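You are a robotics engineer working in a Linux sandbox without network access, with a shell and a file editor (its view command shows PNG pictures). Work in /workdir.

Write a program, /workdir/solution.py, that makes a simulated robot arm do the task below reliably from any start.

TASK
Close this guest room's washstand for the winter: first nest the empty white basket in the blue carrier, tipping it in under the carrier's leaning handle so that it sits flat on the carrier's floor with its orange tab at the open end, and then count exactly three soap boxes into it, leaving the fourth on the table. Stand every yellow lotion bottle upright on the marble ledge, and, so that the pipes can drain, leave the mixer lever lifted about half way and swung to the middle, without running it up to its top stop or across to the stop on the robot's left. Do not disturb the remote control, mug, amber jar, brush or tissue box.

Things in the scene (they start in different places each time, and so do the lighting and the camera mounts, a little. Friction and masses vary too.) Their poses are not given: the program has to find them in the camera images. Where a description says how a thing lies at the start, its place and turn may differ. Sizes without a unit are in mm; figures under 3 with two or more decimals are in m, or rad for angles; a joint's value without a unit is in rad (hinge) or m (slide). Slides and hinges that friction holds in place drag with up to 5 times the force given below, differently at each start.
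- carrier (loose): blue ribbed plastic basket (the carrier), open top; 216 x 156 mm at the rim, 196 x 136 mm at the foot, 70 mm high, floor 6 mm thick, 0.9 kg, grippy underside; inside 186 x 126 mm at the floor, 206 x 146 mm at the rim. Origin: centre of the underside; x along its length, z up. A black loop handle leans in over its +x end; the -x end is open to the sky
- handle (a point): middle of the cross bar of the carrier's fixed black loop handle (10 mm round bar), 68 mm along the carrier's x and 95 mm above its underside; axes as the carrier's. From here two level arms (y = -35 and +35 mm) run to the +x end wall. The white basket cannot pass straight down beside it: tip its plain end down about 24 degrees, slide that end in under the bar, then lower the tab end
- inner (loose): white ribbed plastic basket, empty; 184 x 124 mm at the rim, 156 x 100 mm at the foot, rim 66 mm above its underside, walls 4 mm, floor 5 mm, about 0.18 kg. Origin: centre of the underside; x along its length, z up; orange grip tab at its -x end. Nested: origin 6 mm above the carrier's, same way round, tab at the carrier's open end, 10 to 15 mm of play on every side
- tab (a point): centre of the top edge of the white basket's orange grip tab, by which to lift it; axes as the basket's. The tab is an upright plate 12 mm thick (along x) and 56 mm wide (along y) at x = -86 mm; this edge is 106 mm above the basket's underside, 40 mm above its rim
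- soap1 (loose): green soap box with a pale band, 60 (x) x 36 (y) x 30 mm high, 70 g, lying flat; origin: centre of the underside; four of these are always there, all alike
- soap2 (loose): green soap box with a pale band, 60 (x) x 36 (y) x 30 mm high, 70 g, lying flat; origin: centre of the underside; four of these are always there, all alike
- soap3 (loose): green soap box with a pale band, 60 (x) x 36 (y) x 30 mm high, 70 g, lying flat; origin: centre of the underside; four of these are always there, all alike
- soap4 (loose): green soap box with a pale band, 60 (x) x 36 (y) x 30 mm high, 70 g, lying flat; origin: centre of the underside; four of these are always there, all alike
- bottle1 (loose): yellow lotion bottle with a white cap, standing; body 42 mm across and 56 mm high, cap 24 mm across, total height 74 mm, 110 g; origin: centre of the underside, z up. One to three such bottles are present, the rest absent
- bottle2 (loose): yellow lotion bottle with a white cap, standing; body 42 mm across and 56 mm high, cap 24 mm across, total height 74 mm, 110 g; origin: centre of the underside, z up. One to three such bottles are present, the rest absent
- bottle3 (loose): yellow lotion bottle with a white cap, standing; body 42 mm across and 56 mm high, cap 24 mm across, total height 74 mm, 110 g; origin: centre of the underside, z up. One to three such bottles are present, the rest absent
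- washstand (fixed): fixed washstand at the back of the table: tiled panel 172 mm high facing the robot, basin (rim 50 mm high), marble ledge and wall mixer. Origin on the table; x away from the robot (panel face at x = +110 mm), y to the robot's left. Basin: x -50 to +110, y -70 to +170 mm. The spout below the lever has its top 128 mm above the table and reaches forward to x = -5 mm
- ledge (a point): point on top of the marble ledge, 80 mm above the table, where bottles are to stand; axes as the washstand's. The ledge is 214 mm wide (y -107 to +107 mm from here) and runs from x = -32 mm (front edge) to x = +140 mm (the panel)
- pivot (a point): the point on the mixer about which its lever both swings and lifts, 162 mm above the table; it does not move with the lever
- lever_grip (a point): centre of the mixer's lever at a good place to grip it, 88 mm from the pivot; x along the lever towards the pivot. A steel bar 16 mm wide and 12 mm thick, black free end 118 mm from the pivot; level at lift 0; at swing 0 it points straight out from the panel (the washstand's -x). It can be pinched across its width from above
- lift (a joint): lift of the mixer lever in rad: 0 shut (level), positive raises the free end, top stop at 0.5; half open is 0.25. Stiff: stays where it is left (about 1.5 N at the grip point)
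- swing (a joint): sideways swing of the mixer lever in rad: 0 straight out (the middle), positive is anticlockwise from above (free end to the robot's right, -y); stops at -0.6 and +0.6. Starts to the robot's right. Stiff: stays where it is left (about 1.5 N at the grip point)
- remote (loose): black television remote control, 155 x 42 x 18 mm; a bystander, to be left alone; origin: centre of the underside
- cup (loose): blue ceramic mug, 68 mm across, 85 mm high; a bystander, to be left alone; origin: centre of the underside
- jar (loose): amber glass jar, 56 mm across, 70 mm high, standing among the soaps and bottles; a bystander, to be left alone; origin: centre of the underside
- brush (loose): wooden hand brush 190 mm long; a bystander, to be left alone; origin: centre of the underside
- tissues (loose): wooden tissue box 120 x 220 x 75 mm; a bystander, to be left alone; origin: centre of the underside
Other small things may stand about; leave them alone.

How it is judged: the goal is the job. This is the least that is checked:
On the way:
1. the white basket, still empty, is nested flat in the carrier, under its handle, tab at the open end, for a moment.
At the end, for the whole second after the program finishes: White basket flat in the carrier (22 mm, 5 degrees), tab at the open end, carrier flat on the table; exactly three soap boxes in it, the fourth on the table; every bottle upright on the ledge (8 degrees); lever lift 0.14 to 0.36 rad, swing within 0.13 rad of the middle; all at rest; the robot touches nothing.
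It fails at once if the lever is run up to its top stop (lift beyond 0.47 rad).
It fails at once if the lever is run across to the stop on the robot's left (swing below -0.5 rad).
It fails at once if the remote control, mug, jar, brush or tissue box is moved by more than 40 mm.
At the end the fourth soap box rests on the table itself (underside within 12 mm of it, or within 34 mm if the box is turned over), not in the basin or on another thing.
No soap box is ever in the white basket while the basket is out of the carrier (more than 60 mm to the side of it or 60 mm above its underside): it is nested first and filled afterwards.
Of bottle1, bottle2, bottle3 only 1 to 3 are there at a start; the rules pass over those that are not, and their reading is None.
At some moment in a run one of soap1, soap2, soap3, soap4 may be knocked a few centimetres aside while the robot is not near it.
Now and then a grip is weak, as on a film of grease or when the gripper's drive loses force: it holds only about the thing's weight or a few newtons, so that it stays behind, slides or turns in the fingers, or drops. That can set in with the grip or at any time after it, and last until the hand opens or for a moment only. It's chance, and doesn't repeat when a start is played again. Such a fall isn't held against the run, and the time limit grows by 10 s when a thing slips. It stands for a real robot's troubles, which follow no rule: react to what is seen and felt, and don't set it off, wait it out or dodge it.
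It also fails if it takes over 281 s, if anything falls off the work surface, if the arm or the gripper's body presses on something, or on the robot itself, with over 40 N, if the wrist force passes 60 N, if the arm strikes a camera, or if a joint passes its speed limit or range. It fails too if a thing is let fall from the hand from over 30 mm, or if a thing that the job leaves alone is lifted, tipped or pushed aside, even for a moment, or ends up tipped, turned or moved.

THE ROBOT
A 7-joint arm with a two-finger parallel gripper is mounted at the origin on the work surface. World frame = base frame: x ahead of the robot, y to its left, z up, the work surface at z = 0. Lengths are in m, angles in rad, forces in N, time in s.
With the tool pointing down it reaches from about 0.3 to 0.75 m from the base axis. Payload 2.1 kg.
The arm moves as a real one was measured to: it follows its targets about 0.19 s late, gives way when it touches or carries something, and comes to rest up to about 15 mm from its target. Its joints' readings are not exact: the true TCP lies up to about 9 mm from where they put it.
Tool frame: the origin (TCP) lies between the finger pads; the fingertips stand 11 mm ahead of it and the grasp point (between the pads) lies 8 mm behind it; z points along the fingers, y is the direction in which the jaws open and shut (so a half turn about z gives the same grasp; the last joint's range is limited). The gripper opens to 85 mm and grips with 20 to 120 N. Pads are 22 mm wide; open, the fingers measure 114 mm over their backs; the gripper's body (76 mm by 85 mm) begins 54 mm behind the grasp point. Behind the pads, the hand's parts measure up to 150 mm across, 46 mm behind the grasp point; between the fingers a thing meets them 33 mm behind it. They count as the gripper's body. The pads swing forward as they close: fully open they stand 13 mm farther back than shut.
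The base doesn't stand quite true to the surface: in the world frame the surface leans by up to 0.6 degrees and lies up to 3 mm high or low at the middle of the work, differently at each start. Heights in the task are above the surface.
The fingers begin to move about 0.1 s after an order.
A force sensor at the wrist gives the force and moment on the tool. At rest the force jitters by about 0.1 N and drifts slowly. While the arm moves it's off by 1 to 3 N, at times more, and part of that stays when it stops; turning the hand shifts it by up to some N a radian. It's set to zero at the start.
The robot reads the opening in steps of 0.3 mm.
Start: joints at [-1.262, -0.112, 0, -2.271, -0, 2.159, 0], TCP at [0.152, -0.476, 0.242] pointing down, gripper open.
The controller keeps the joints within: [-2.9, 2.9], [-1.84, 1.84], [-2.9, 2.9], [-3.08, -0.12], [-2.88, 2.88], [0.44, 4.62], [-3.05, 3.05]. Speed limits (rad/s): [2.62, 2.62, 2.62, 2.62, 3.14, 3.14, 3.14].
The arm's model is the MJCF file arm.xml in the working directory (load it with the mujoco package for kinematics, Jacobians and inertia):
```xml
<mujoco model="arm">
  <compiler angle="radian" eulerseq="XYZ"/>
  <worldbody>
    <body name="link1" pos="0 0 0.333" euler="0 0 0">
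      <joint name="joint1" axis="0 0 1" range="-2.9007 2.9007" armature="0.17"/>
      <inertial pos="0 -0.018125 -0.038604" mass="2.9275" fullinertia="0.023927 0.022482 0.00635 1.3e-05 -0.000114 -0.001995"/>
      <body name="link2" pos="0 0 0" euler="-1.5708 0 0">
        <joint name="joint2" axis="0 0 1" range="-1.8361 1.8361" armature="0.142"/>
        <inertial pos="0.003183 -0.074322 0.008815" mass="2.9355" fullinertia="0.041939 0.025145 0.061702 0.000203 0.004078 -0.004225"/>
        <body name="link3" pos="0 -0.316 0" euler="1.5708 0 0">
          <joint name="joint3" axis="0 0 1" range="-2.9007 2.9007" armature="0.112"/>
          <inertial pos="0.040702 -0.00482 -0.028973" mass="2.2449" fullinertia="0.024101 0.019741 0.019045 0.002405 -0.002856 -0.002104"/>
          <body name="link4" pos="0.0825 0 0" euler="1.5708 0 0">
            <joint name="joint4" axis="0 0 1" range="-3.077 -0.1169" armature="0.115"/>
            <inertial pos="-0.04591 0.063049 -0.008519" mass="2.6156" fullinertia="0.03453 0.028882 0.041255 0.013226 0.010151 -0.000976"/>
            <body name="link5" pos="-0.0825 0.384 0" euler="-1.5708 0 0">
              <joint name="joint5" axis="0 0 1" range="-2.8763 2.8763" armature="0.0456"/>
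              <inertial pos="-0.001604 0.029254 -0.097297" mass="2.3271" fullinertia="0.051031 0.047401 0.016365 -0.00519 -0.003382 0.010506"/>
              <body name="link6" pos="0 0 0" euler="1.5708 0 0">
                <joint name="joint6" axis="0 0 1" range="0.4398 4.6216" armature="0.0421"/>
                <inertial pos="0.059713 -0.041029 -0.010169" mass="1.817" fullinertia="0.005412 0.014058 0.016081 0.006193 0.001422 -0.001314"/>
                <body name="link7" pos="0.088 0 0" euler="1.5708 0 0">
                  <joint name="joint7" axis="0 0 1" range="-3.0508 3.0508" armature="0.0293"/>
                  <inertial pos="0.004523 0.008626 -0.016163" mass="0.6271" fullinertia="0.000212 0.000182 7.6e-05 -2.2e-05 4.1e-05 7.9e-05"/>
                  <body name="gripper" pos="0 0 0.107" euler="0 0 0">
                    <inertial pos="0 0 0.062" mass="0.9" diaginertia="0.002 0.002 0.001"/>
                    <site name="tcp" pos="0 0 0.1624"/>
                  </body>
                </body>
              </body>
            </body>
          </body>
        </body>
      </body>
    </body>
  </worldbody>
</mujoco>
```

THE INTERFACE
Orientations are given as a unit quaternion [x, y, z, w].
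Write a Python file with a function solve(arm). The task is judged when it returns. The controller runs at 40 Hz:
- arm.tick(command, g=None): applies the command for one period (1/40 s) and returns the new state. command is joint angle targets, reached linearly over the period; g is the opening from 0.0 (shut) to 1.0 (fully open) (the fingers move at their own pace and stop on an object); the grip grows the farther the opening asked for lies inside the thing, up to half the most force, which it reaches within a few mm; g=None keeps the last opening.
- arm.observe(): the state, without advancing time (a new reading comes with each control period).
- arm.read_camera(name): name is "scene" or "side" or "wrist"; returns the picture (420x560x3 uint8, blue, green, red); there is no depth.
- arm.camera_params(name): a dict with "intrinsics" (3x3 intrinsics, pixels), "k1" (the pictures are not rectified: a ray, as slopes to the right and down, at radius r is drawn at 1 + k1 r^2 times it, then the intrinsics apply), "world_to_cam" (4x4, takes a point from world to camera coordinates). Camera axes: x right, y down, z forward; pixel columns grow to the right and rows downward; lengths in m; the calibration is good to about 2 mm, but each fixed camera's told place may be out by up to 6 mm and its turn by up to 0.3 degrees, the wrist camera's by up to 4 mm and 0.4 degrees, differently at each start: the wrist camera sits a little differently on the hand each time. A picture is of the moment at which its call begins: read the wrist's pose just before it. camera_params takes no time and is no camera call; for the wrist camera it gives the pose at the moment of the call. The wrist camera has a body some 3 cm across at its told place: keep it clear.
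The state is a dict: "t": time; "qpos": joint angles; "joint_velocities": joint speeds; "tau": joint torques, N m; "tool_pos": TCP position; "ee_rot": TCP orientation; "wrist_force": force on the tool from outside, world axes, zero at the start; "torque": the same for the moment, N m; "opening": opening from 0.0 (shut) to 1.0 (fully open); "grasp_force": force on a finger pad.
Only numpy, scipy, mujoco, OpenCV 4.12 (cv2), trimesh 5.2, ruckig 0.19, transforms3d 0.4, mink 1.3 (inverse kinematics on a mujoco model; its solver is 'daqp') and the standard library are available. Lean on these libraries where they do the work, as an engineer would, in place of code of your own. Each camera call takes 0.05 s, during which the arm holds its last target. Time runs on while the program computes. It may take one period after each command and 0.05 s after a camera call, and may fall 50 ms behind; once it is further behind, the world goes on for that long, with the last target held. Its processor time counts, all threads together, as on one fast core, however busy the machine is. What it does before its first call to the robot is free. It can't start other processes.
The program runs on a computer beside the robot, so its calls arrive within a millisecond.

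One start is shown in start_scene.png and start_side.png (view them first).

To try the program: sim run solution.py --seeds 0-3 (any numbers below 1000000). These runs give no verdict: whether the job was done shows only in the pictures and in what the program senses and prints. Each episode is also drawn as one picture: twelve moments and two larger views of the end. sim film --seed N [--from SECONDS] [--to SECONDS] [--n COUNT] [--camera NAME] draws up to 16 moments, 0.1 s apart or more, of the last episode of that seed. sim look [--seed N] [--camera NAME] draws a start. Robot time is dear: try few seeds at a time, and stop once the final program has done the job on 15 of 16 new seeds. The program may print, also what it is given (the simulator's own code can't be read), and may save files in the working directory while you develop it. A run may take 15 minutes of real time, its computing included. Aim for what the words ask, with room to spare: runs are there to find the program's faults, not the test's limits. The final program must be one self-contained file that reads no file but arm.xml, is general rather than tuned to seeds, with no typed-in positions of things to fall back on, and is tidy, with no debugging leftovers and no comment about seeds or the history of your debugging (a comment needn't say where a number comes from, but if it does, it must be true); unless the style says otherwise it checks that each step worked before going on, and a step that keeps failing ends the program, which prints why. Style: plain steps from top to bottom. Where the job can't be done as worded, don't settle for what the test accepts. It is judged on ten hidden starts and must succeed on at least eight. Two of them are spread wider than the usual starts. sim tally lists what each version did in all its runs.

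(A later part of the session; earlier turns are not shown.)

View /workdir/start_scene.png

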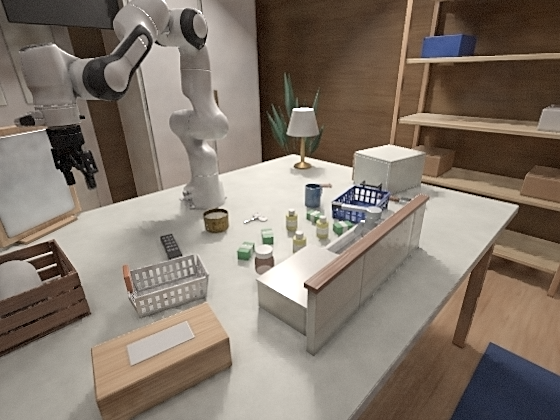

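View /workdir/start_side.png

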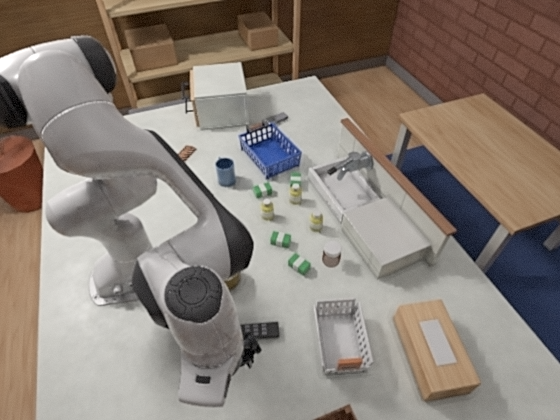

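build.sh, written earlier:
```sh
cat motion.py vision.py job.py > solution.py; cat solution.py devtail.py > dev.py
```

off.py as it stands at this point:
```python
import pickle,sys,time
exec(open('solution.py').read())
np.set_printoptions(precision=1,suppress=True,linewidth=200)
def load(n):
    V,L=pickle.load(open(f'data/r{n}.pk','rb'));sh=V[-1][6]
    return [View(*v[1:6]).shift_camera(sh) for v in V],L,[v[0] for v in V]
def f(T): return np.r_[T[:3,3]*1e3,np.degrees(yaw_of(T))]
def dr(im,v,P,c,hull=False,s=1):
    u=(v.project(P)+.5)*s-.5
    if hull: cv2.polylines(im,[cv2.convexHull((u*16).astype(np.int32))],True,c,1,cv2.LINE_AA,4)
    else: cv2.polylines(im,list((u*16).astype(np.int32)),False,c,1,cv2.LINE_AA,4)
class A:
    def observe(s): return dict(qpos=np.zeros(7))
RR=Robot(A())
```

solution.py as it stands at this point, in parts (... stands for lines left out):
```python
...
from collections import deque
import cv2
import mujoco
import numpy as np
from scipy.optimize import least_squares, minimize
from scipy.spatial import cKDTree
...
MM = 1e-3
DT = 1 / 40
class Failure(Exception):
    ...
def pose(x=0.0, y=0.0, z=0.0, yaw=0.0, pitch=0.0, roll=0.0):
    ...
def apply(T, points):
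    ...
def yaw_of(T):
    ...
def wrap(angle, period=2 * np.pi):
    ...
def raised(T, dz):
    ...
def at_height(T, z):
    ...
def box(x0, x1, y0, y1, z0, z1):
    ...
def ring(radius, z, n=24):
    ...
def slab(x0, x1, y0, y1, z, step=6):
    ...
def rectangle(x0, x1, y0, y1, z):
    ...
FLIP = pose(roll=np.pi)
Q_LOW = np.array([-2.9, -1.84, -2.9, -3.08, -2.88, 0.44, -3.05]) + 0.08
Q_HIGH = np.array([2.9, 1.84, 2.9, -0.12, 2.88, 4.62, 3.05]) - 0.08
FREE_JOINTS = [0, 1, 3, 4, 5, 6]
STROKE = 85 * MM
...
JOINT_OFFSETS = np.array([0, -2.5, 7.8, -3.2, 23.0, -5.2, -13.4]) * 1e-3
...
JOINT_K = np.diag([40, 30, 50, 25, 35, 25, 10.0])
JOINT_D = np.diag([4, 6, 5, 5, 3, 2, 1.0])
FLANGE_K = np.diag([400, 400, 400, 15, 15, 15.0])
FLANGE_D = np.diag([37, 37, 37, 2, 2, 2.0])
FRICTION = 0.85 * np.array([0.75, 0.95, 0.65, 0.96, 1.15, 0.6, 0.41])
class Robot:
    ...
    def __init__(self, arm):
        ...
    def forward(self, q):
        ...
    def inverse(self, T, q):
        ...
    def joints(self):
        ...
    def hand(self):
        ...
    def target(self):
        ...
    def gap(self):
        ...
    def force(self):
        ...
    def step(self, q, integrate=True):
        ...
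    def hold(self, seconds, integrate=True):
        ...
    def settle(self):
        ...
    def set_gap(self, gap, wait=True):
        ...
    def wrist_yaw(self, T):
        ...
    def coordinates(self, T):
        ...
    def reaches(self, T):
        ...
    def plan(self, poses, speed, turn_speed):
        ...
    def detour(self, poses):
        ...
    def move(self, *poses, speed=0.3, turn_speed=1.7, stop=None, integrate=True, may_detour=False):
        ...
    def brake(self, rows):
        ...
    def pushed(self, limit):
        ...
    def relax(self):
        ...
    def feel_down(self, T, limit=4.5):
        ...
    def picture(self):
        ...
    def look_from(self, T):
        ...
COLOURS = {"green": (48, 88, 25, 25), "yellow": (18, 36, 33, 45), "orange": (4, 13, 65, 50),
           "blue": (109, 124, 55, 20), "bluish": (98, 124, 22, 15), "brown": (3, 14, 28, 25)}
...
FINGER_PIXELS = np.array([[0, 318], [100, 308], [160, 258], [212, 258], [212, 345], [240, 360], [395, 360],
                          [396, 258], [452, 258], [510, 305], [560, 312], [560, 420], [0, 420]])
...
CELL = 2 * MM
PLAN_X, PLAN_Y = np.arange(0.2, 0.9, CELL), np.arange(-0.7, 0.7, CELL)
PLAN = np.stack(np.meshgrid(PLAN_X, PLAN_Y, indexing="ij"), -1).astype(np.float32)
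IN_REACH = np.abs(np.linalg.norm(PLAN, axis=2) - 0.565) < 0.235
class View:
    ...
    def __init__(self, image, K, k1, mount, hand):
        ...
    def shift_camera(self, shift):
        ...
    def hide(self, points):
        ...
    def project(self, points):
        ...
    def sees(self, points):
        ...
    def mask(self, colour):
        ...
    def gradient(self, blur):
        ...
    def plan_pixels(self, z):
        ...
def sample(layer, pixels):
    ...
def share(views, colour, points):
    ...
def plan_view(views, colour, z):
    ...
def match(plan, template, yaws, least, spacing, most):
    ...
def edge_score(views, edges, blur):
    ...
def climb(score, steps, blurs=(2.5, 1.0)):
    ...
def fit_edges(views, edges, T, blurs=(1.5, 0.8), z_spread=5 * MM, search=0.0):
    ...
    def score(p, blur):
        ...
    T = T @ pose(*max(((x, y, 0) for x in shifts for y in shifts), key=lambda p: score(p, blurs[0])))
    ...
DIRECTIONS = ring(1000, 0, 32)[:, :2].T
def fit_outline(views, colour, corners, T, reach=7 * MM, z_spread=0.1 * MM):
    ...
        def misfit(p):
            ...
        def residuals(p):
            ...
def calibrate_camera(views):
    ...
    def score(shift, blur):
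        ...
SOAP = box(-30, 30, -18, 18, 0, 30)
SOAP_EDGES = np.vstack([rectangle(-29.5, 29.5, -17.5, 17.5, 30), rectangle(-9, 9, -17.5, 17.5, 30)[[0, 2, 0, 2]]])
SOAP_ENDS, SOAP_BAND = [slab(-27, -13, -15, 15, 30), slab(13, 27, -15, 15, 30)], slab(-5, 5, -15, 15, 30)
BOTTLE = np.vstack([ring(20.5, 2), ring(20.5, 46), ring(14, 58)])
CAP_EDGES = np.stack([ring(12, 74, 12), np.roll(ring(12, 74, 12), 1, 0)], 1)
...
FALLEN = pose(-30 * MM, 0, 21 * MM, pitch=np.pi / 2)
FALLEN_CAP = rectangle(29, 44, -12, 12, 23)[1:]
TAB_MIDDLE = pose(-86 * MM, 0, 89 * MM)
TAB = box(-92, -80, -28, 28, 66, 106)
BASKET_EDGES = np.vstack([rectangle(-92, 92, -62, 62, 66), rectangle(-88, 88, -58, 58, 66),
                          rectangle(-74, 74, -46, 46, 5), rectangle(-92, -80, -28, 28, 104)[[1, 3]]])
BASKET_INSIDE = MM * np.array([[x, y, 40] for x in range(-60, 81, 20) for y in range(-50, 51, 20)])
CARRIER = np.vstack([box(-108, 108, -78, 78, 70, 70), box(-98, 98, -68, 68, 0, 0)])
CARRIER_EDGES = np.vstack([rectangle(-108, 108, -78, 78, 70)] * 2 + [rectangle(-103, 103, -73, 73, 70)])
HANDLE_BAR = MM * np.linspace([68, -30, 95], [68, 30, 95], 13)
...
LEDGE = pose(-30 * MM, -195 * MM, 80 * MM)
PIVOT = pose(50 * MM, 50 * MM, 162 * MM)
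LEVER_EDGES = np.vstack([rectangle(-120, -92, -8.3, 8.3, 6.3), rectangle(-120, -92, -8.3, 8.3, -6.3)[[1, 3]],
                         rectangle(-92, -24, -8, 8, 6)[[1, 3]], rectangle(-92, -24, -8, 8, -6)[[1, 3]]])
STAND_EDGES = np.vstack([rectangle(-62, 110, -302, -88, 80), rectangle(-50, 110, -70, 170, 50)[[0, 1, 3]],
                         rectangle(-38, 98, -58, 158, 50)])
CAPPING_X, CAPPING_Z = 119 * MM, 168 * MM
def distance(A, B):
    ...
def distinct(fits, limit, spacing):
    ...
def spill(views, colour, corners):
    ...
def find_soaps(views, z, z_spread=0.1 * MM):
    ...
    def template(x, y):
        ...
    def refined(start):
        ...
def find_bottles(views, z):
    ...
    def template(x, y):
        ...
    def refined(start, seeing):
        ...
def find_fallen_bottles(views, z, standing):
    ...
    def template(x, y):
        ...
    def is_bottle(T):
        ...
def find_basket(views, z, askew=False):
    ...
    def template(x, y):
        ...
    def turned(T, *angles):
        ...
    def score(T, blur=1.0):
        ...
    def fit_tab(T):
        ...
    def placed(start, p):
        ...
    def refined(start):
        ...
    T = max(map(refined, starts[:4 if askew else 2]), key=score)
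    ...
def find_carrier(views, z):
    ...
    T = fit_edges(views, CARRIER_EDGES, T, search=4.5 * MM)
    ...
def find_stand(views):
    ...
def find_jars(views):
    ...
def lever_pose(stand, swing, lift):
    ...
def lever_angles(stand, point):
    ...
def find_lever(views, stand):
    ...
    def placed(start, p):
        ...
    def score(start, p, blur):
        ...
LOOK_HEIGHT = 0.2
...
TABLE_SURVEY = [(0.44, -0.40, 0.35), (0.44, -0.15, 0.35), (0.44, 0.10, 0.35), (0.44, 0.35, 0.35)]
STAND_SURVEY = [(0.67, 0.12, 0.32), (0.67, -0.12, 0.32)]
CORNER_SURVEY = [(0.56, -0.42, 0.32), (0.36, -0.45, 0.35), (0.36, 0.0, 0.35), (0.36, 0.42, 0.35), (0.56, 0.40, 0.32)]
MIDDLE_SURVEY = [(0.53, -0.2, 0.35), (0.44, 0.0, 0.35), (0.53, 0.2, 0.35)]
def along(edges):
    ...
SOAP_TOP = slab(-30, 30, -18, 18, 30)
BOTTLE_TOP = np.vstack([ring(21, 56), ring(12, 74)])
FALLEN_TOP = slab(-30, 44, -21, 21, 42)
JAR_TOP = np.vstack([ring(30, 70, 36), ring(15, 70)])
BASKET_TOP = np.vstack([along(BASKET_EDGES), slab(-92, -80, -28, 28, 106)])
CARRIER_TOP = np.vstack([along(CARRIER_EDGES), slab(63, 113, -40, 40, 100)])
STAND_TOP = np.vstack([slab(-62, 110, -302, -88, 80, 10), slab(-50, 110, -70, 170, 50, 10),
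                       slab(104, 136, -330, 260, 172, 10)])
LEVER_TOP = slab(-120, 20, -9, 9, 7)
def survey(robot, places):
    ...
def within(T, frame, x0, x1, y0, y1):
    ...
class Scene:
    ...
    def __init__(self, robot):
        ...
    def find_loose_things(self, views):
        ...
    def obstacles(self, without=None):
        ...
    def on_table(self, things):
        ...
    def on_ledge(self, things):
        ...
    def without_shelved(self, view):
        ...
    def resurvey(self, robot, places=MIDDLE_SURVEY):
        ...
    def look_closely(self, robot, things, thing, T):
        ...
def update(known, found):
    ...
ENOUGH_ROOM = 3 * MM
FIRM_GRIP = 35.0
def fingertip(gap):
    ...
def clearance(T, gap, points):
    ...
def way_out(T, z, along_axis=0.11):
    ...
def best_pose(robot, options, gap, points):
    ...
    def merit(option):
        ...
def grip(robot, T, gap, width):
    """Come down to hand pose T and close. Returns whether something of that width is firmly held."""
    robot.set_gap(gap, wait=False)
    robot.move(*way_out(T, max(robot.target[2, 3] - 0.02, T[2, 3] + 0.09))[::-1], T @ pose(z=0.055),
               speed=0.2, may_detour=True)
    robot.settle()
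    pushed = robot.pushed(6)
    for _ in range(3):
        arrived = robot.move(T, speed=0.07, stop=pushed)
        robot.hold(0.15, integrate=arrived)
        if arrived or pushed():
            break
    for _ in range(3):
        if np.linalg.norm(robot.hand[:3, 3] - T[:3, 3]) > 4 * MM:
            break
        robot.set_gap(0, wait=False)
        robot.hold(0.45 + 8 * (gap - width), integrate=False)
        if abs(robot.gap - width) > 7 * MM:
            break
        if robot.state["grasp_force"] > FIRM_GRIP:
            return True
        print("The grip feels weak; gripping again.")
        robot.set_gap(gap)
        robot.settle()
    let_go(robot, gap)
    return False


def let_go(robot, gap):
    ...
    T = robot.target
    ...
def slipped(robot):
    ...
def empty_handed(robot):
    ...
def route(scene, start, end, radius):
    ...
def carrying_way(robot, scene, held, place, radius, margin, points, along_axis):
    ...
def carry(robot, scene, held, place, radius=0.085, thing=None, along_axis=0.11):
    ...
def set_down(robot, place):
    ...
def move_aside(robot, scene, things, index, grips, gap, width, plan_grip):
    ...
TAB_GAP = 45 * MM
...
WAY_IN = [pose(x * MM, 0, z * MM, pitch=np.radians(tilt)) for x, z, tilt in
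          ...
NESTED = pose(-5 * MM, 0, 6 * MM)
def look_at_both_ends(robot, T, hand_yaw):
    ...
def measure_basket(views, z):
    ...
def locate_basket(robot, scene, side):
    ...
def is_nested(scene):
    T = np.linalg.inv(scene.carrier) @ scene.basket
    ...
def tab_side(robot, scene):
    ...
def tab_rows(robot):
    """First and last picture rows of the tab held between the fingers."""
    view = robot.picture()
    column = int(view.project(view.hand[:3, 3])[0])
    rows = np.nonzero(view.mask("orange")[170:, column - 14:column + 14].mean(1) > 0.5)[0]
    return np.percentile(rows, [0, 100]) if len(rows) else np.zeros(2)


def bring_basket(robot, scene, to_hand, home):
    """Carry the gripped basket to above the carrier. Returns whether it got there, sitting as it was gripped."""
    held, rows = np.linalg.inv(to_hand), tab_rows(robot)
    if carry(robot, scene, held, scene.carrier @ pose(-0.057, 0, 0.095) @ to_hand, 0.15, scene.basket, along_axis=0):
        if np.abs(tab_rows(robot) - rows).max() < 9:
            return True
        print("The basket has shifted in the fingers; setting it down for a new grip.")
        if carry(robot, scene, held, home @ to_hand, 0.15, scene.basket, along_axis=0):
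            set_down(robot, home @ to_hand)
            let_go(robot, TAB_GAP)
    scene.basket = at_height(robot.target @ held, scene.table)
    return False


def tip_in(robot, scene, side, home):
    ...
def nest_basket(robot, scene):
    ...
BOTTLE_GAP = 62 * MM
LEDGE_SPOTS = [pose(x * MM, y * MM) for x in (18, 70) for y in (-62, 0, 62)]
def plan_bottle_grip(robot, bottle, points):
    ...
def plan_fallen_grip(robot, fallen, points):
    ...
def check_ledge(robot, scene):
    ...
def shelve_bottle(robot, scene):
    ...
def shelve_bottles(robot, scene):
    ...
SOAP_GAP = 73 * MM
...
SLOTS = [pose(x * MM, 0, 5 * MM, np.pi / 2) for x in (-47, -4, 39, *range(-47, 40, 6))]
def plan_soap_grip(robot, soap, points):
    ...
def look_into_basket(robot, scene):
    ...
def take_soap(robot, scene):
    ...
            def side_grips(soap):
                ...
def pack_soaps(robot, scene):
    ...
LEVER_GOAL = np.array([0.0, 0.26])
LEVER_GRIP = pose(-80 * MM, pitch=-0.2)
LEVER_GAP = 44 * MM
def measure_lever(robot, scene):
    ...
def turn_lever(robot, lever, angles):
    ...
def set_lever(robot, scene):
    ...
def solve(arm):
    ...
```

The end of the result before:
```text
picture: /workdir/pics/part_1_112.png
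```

```bash
cd /workdir && cat > d10.py <<'E'
exec(open('off.py').read())
for n,a,b in ((21909,155.6,158.2),(21913,152.4,154.8)):
    L=pickle.load(open(f'data/r{n}.pk','rb'))[1]
    for r in L[(L[:,0]>a)&(L[:,0]<b)][::5]:
        q=r[12:19]+JOINT_OFFSETS;d=r[19:26]
        print(round(r[0],2),(RR.forward(q)[:3,3]-RR.forward(d)[:3,3])*1e3,(q-d)*1e3,RR.forward(d)[:3,3]*1e3)
    print()
# error just before every closing
import glob
for n in (21905,21908,21909,21913,5239):
    L=pickle.load(open(f'data/r{n}.pk','rb'))[1];g=L[:,11]
    for i in np.nonzero((g[1:]>5)&(g[:-1]<=5))[0]:
        r=L[i-8];print(n,round(r[0],1),(RR.forward(r[12:19]+JOINT_OFFSETS)[:3,3]-RR.forward(r[19:26])[:3,3])*1e3)
E
python d10.py
```

```text
155.61 [-4.9 -0.4  3.1] [ -0.4 -20.8   0.5 -19.7   1.6   4.8  -2.2] [578.2  57.3 213.5]
155.73 [-4.7 -0.4 -0.2] [ -0.4 -14.    0.5 -19.7   1.6   8.8  -2.2] [578.2  57.3 213.5]
155.86 [-4.6 -0.5 -3.1] [ -0.4  -8.2   0.5 -19.6   1.6  11.8  -2.2] [578.2  57.3 213.5]
155.98 [-3.6 -0.4 -3.1] [ -0.4  -5.5   0.5 -16.5   1.6  12.   -2.2] [578.2  57.3 213.5]
156.11 [-1.5 -0.2 -1.1] [ -0.4  -4.7   0.5 -11.4   1.6  12.   -2.2] [578.2  57.3 213.5]
156.23 [ 0.1 -0.1  0.4] [-0.4 -4.2  0.5 -7.6  1.6 12.  -2.2] [578.2  57.3 213.5]
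156.36 [ 0.7 -0.   0.4] [-0.4 -2.8  0.5 -6.   1.6 12.  -2.2] [578.2  57.3 213.5]
156.48 [ 0.6 -0.1 -0.5] [-0.4 -0.8  0.5 -5.1  1.5 11.1 -2.2] [578.3  57.3 213.1]
156.61 [-0.6 -0.4 -1.2] [-1.   0.4  0.5 -2.7  0.8  2.3 -1.7] [579.1  57.6 209.4]
156.73 [-2.1 -0.9 -0.4] [ -2.1  -1.    0.5   1.3  -0.9 -11.6  -0.6] [580.8  58.2 201.5]
156.86 [-1.4 -1.   1.2] [ -2.2  -3.1   0.5   2.6  -2.3 -12.8   0.7] [582.6  58.8 193. ]
156.98 [-0.5 -0.4  1.7] [-1.2 -2.9  0.5  2.8 -2.2 -9.2  2.1] [584.5  59.4 184.5]
157.11 [-0.1  0.1  0.9] [-0.3 -0.9  0.5  2.6 -1.8 -5.9  3.3] [586.3  60.  176. ]
157.23 [1.  0.3 0.5] [-0.2  2.7  0.5  6.4 -1.4 -6.2  2.9] [588.1  60.7 167.5]
157.36 [3.2 0.4 1.1] [-0.7  6.9  0.5 13.8 -0.9 -8.5  1.8] [589.4  61.1 161.4]
157.48 [4.2 0.3 0.9] [-0.9  9.2  0.5 16.  -0.4 -7.2  0.8] [589.8  61.2 159.9]
157.61 [4.2 0.4 0.2] [-0.8 10.6  0.5 16.  -0.3 -6.3  0.5] [589.8  61.2 159.9]
157.73 [4.2 0.5 0.1] [-0.6 10.8  0.5 16.  -0.2 -6.1  0.5] [589.8  61.2 159.9]
157.86 [4.2 0.6 0.1] [-0.5 10.8  0.5 16.  -0.2 -6.   0.5] [589.8  61.2 159.9]
157.98 [4.2 0.6 0.1] [-0.5 10.8  0.5 16.  -0.2 -6.   0.5] [589.8  61.2 159.9]
158.11 [ 4.2  0.6 -0.1] [-0.4 11.3  0.5 16.  -0.2 -5.6  0.5] [589.7  61.2 160. ]

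152.41 [-4.8  0.5 -3.5] [  2.   -8.6  -1.9 -21.8   3.2  12.7  -2.1] [642.2 -27.3 215.6]
152.53 [-2.6  0.4 -2.2] [  2.   -6.1  -1.9 -15.8   3.2  12.7  -2.1] [642.2 -27.3 215.6]
152.66 [-0.4  0.2 -0.1] [  2.   -5.   -1.9 -10.1   3.2  12.7  -2.1] [642.2 -27.3 215.6]
152.78 [0.7 0.2 0.7] [ 2.  -3.8 -1.8 -7.1  3.2 12.7 -2.1] [642.2 -27.3 215.6]
152.91 [0.9 0.2 0.1] [ 2.  -2.  -1.8 -6.1  3.2 12.7 -2.1] [642.2 -27.3 215.6]
153.03 [ 0.6  0.1 -0.9] [ 1.9 -0.  -1.8 -4.8  3.  10.1 -2. ] [642.5 -27.2 214.3]
153.16 [-1.  -0.1 -1.2] [ 1.1  0.3 -1.8 -1.5  2.3 -1.6 -1.6] [643.6 -26.9 208.6]
153.28 [-2.4 -0.6  0.1] [  0.1  -1.4  -1.8   2.3   1.2 -14.2  -0.9] [645.3 -26.6 200.2]
153.41 [-1.7 -1.5  1.6] [ -1.   -2.9  -1.8   3.2   0.1 -13.7  -0.4] [647.  -26.2 191.6]
153.53 [-0.7 -1.8  1.6] [-1.7 -2.1 -1.3  3.2 -1.1 -9.4 -0.1] [648.7 -25.8 183. ]
153.66 [-0.2 -1.3  0.5] [-1.2  0.4 -0.6  3.4 -2.4 -6.1  0.7] [650.5 -25.4 174.5]
153.78 [ 1.3 -0.6  0.3] [-0.3  4.2 -0.2  8.3 -3.6 -6.8  1.4] [652.1 -25.  166.5]
153.91 [ 3.5 -0.4  1. ] [ 0.1  8.2 -0.2 15.8 -4.2 -8.7  1.9] [652.9 -24.9 162.2]
154.03 [ 4.2 -0.5  0.8] [ 0.  10.  -0.2 17.5 -3.8 -7.5  1.9] [653.  -24.8 161.7]
154.16 [ 4.2 -0.4  0.3] [ 0.  10.7 -0.2 17.5 -2.8 -7.1  1.9] [653.  -24.8 161.7]
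154.28 [ 4.2 -0.4  0.3] [ 0.  10.8 -0.2 17.5 -2.2 -7.   1.7] [653.  -24.8 161.7]
154.41 [ 4.2 -0.3  0.3] [ 0.  10.8 -0.2 17.5 -2.1 -7.   1.7] [653.  -24.8 161.7]
154.53 [ 4.2 -0.3  0.3] [ 0.  10.8 -0.2 17.5 -2.1 -7.   1.7] [653.  -24.8 161.7]
154.66 [ 4.4 -0.3 -0.2] [ 0.1 12.1 -0.2 17.6 -2.  -5.4  1.6] [652.9 -24.9 162.5]
154.78 [ 5.5  0.  -1.1] [ 0.8 14.7 -0.2 17.5 -1.1  0.9  1. ] [651.8 -25.1 168. ]

21905 28.1 [ 0.3  0.  -0.2]
21905 52.8 [-0.2  0.4 -0.2]
21905 74.8 [ 0.6  0.5 -0.8]
21905 91.6 [ 0.7  0.2 -0.9]
21905 108.9 [ 0.6 -0.2 -0.6]
21905 135.3 [ 1.4 -0.  -0. ]
21908 27.8 [ 0.4 -0.5 -0.3]
21908 52.1 [ 0.1 -0.  -0.4]
21908 77.1 [ 0.3  0.6 -0.2]
21908 92.6 [ 0.5  0.4 -0.2]
21908 116.9 [ 1.3  0.8 -0.6]
21908 134.9 [ 1.8 -0.3 -0.7]
21908 152.1 [ 0.3  0.6 -0.8]
21908 178.3 [1.8 0.2 0.1]
21909 29.4 [ 0.8 -0.1 -0.3]
21909 56.1 [ 1.  -0.5  0.3]
21909 72.8 [0.9 0.3 0. ]
21909 97.9 [ 0.8 -0.5 -0.6]
21909 116.2 [ 0.5  0.1 -0.9]
21909 131.9 [ 0.5  0.  -0.5]
21913 28.7 [ 0.6 -0.3 -0.3]
21913 52.8 [ 0.5 -0.1  0.3]
21913 68.6 [ 0.2  0.3 -0.3]
21913 93.2 [ 1.3  0.2 -0.5]
21913 110.8 [ 0.7  0.3 -0.7]
21913 128.0 [ 0.6  0.4 -0.4]
21913 163.0 [ 1.7 -0.2  0.1]
5239 39.1 [ 0.3 -0.  -0.3]
5239 63.3 [ 0.1  0.3 -0.3]
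5239 80.5 [ 0.2  0.2 -0.5]
5239 105.7 [ 1.4 -0.7 -0.4]
5239 107.5 [ 1.9 -1.  -0.4]
5239 127.2 [ 0.4  0.  -1.6]
5239 147.4 [ 0.5  0.  -0.6]
5239 161.4 [ 1.8  0.6 -0.1]
5239 187.0 [ 2.3 -0.1  0.2]
```

```bash
cd /workdir && cat > d11.py <<'E'
exec(open('off.py').read())
import glob
ims=[]
for n in (21908,21905,21913,21909,5239,24431,24432,24433,24434,13188,13189,13190,13192,17906,17995,16368,13451):
    V,L,t=load(n);out=[]
    for v,tt in zip(V,t):
        if L[np.searchsorted(L[:,0],tt)-1,10]<.2:
            column = int(v.project(v.hand[:3, 3])[0]);o=[]
            for c in ('orange','brown'):
                rows = np.nonzero(v.mask(c)[170:, column - 14:column + 14].mean(1) > 0.5)[0]
                o+=list(np.percentile(rows,[0,100])) if len(rows) else [0,0]
            out.append(np.array(o,int))
            if n in (21908,21905): ims.append(cv2.resize(v.image[170:,column-70:column+70],None,fx=2,fy=2))
    print(n,*out)
cv2.imwrite('m.png',np.hstack(ims))
E
python d11.py
```

View /workdir/m.png

```text
21908 [ 63 216  45 216] [ 74 215  45 216] [ 74 216  45 217] [ 75 216  45 217]
21905 [ 54 224  49 239] [ 52 225  49 239]
21913 [ 51 214  48 216] [ 54 214  47 217]
21909 [ 46 216  43 218] [ 45 214  42 218]
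5239 [ 53 227  51 234] [ 53 227  50 234]
24431 [ 45 214  43 215] [ 44 214  42 215]
24432 [ 49 220  46 222] [ 48 220  46 223]
24433 [ 55 218  48 219] [ 50 218  47 218]
24434 [ 51 217  49 218] [ 49 217  47 219]
13188 [ 47 219  45 219] [ 47 219  45 226] [ 47 219  45 220]
13189 [ 56 212  41 214] [ 64 212  40 213] [ 43 212  41 221]
13190 [ 51 221  49 222] [ 51 220  49 221] [ 52 219  49 220]
13192 [ 40 203  37 207] [ 41 203  38 205] [ 42 203  39 206]
17906 [ 37 200  34 202] [ 37 200  35 209] [ 37 199  35 202]
17995 [ 43 216  41 234] [ 44 217  41 218] [ 44 217  40 234]
16368
13451 [ 50 222  48 223] [ 50 222  48 227]
```

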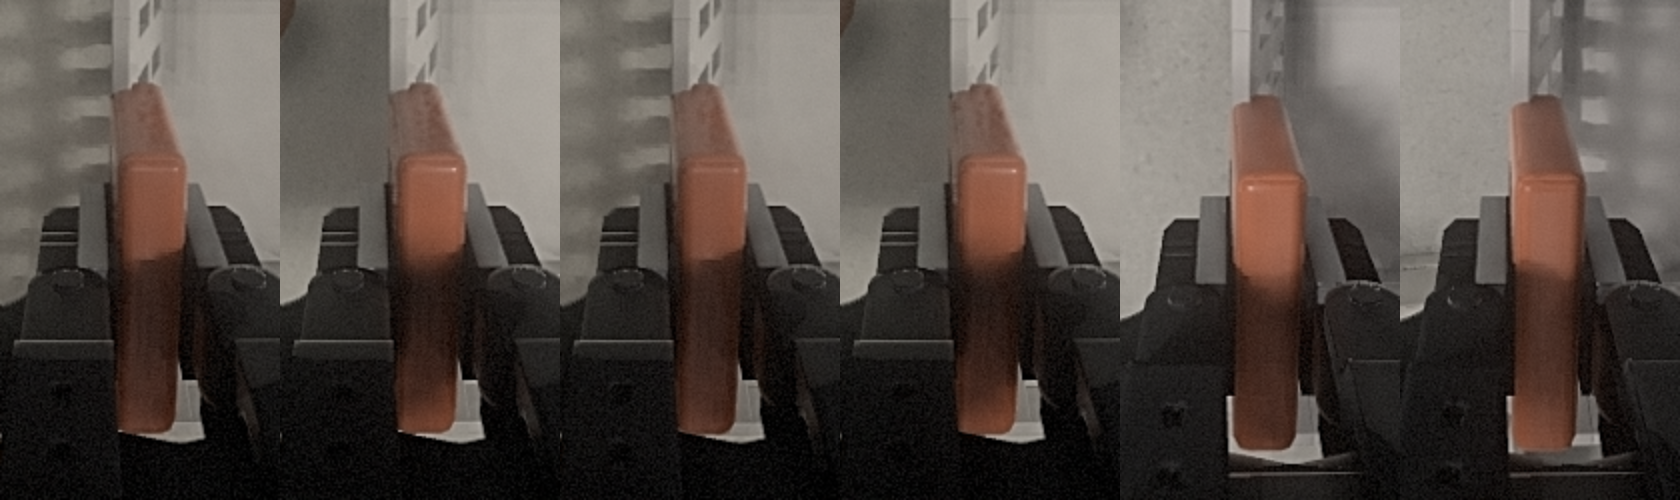

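```bash
cd /workdir && python - <<'E'
j=open('job.py').read()
old=j[j.index('    pushed = robot.pushed(6)\n    for _ in range(3):'):j.index('        robot.set_gap(0, wait=False)')]
new='''    pushed = robot.pushed(6)
    for _ in range(3):
        arrived = robot.move(T, speed=0.07, stop=pushed)
        if arrived:
            robot.settle()
            break
        robot.hold(0.15, integrate=False)
        if pushed():
            break
    blocked = not arrived and np.linalg.norm(robot.hand[:3, 3] - T[:3, 3]) > 4 * MM
    for _ in range(0 if blocked else 3):
'''
j=j.replace(old,new)
old=j[j.index('    rows = np.nonzero(view.mask("orange")[170:'):j.index('def bring_basket')]
new='''    # The first rows show the tab's narrow side, whose sheen makes it look brown.
    first, last = (np.nonzero(view.mask(colour)[170:, column - 14:column + 14].mean(1) > 0.5)[0]
                   for colour in ("brown", "orange"))
    return np.array([first.min(initial=250), last.max(initial=0)])


'''
j=j.replace(old,new)
open('job.py','w').write(j)
E
sh build.sh; sed -n '/^def grip/,/^def let_go/p' job.py; sim run solution.py --seeds 112; sim run solution.py --seeds 19-22
```

```text
def grip(robot, T, gap, width):
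    """Come down to hand pose T and close. Returns whether something of that width is firmly held."""
    robot.set_gap(gap, wait=False)
    robot.move(*way_out(T, max(robot.target[2, 3] - 0.02, T[2, 3] + 0.09))[::-1], T @ pose(z=0.055),
               speed=0.2, may_detour=True)
    robot.settle()
    pushed = robot.pushed(6)
    for _ in range(3):
        arrived = robot.move(T, speed=0.07, stop=pushed)
        if arrived:
            robot.settle()
            break
        robot.hold(0.15, integrate=False)
        if pushed():
            break
    blocked = not arrived and np.linalg.norm(robot.hand[:3, 3] - T[:3, 3]) > 4 * MM
    for _ in range(0 if blocked else 3):
        robot.set_gap(0, wait=False)
        robot.hold(0.45 + 8 * (gap - width), integrate=False)
        if abs(robot.gap - width) > 7 * MM:
            break
        if robot.state["grasp_force"] > FIRM_GRIP:
            return True
        print("The grip feels weak; gripping again.")
        robot.set_gap(gap)
        robot.settle()
    let_go(robot, gap)
    return False


def let_go(robot, gap):
seed 112: ran (168.08 s, 3.91 s of it while the program computed)
  peaks (forces smoothed over 0.04 s; joint_speed as a share of its limit): {'wrist_N': 13.75, 'joint_speed': 0.6}
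  printed:
    Done: basket nested, 3 soap boxes in it, 2 bottle(s) on the ledge, lever at swing 0.02 and lift 0.26 rad.
seed 112 drawn, picture: /workdir/pics/film_70_112.png
1 run
seed 19: ran (148.77 s, 3.5 s of it while the program computed)
  peaks (forces smoothed over 0.04 s; joint_speed as a share of its limit): {'wrist_N': 14.59, 'joint_speed': 0.48}
  printed:
    Done: basket nested, 3 soap boxes in it, 1 bottle(s) on the ledge, lever at swing 0.03 and lift 0.21 rad.
seed 20: ran (144.73 s, 3.63 s of it while the program computed)
  peaks (forces smoothed over 0.04 s; joint_speed as a share of its limit): {'wrist_N': 10.89, 'joint_speed': 0.53}
  printed:
    Done: basket nested, 3 soap boxes in it, 1 bottle(s) on the ledge, lever at swing 0.01 and lift 0.23 rad.
seed 21: ran (200.58 s, 4.28 s of it while the program computed)
  peaks (forces smoothed over 0.04 s; joint_speed as a share of its limit): {'wrist_N': 11.63, 'joint_speed': 0.57}
  printed:
    Done: basket nested, 3 soap boxes in it, 2 bottle(s) on the ledge, lever at swing 0.00 and lift 0.23 rad.
seed 22: ran (143.79 s, 3.62 s of it while the program computed)
  peaks (forces smoothed over 0.04 s; joint_speed as a share of its limit): {'wrist_N': 13.89, 'joint_speed': 0.62}
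  printed:
    Done: basket nested, 3 soap boxes in it, 1 bottle(s) on the ledge, lever at swing 0.03 and lift 0.25 rad.
seed 19 drawn, picture: /workdir/pics/film_74_19.png
seed 20 drawn, picture: /workdir/pics/film_74_20.png
seed 21 drawn, picture: /workdir/pics/film_74_21.png
seed 22 drawn, picture: /workdir/pics/film_74_22.png
4 run
```

View /workdir/pics/film_74_19.png

View /workdir/pics/film_74_20.png

View /workdir/pics/film_74_21.png

View /workdir/pics/film_74_22.png

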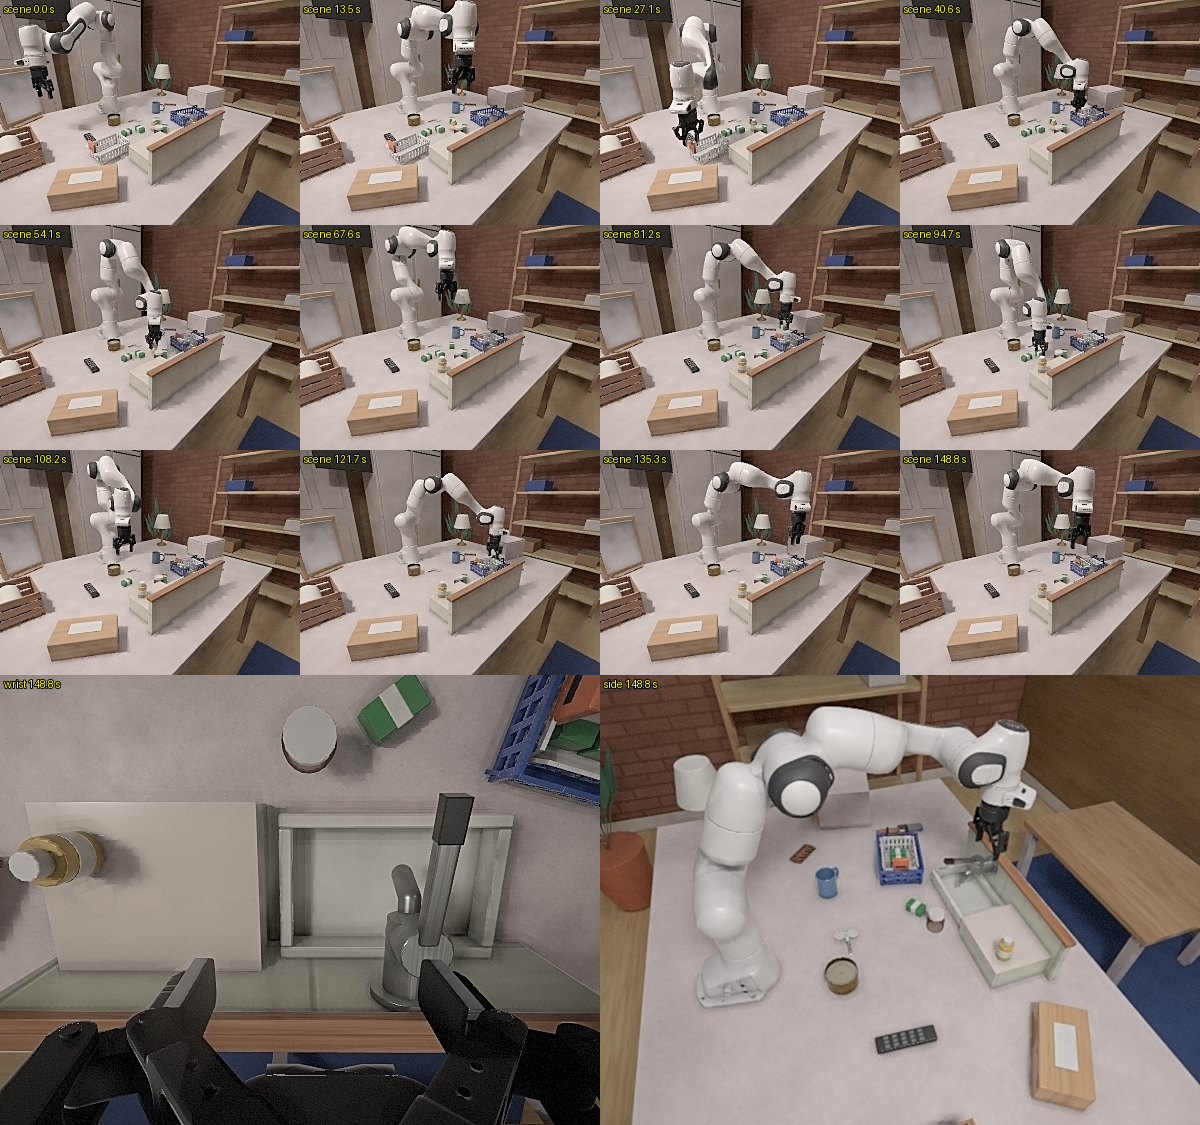

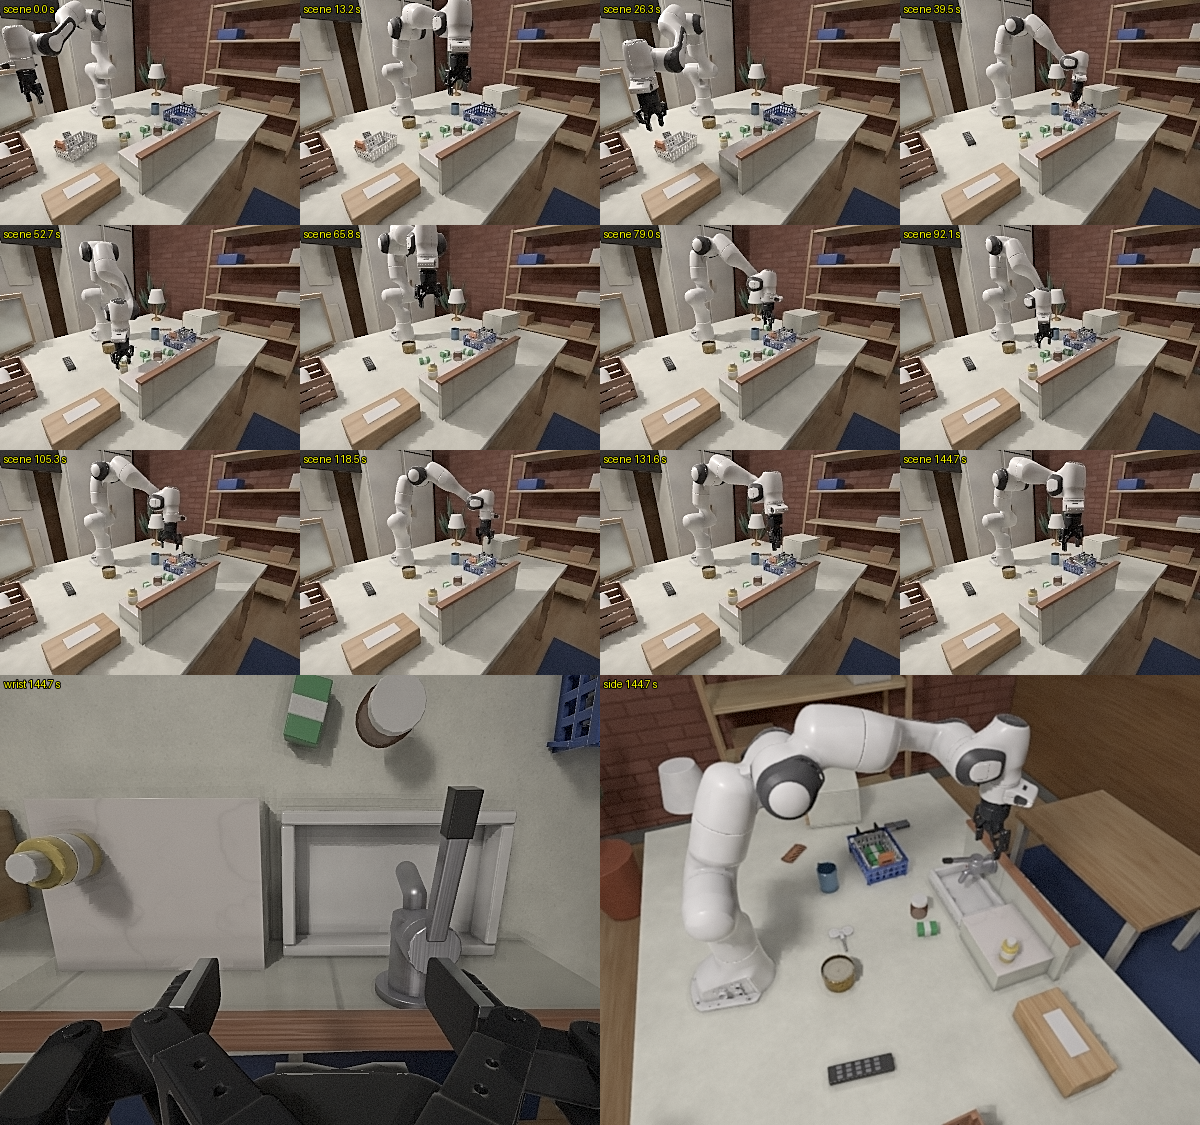

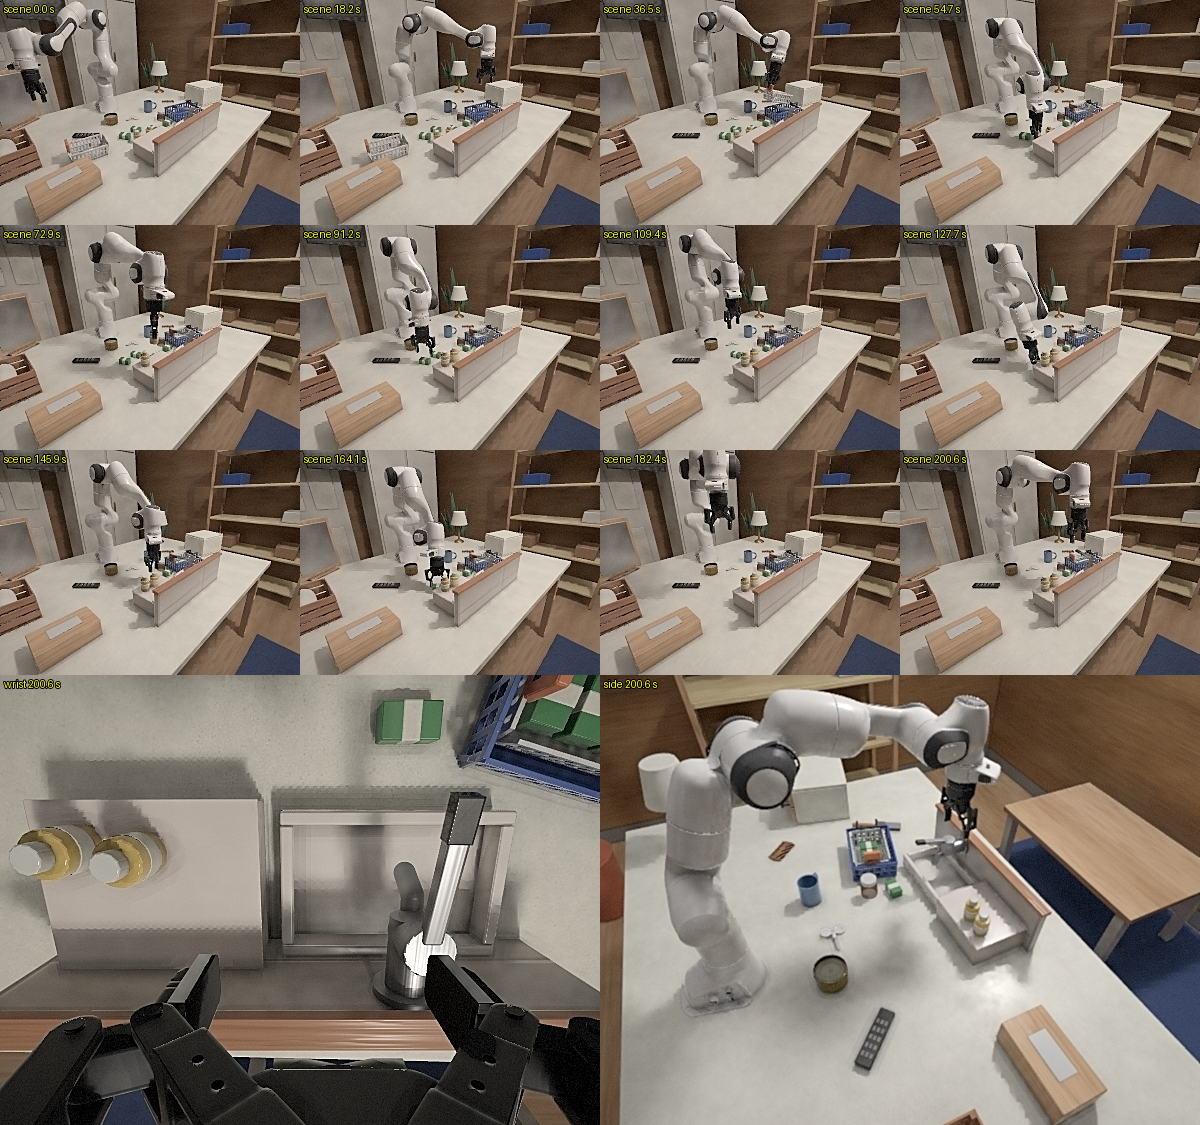

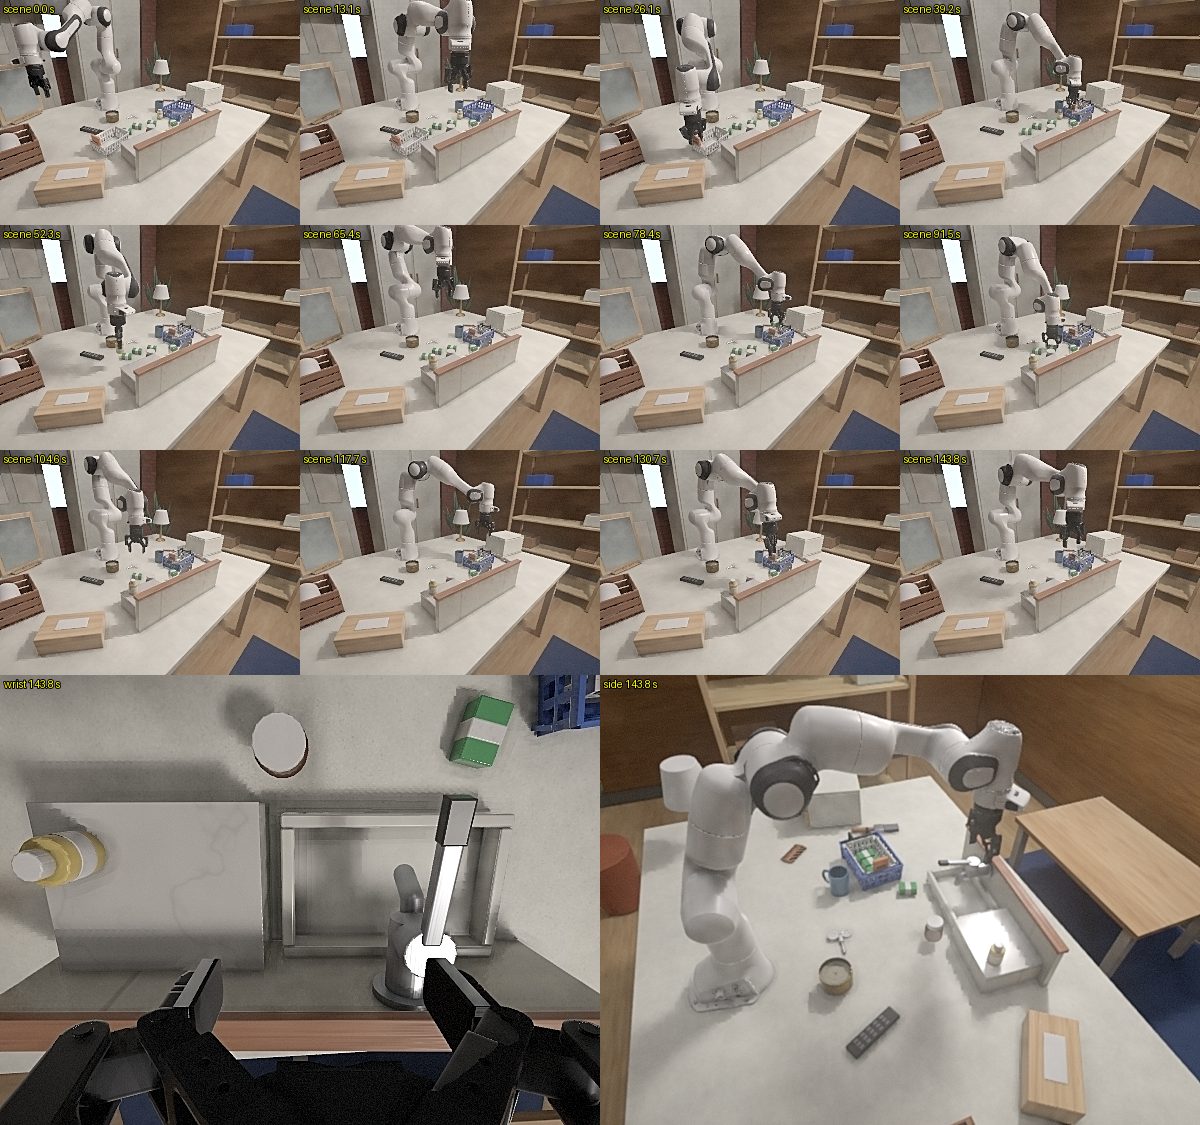

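```bash
cd /workdir && sim run solution.py --seeds 23-26; sim film --seed 21 --n 2 --camera side; python -c "
import cv2,glob,os
p=max(glob.glob('pics/part*'),key=os.path.getmtime);print(p,cv2.imread(p).shape)"
```

```text
seed 23: ran (185.18 s, 4.11 s of it while the program computed)
  peaks (forces smoothed over 0.04 s; joint_speed as a share of its limit): {'wrist_N': 10.78, 'joint_speed': 0.63}
  printed:
    Done: basket nested, 3 soap boxes in it, 3 bottle(s) on the ledge, lever at swing -0.00 and lift 0.25 rad.
seed 24: ran (182.74 s, 3.97 s of it while the program computed)
  peaks (forces smoothed over 0.04 s; joint_speed as a share of its limit): {'wrist_N': 10.9, 'joint_speed': 0.61}
  printed:
    The grip feels weak; gripping again.
    Done: basket nested, 3 soap boxes in it, 2 bottle(s) on the ledge, lever at swing 0.02 and lift 0.24 rad.
seed 25: ran (170.92 s, 3.99 s of it while the program computed)
  peaks (forces smoothed over 0.04 s; joint_speed as a share of its limit): {'wrist_N': 10.84, 'joint_speed': 0.64}
  printed:
    The grip feels weak; gripping again.
    Done: basket nested, 3 soap boxes in it, 2 bottle(s) on the ledge, lever at swing 0.01 and lift 0.23 rad.
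seed 26: ran (143.31 s, 2.98 s of it while the program computed)
  peaks (forces smoothed over 0.04 s; joint_speed as a share of its limit): {'wrist_N': 14.56, 'joint_speed': 0.6}
  printed:
    Done: basket nested, 3 soap boxes in it, 1 bottle(s) on the ledge, lever at swing 0.01 and lift 0.23 rad.
seed 23 drawn, picture: /workdir/pics/film_78_23.png
seed 24 drawn, picture: /workdir/pics/film_78_24.png
seed 25 drawn, picture: /workdir/pics/film_78_25.png
seed 26 drawn, picture: /workdir/pics/film_78_26.png
4 run
picture: /workdir/pics/part_2_21.png
pics/part_2_21.png (450, 1200, 3)
```

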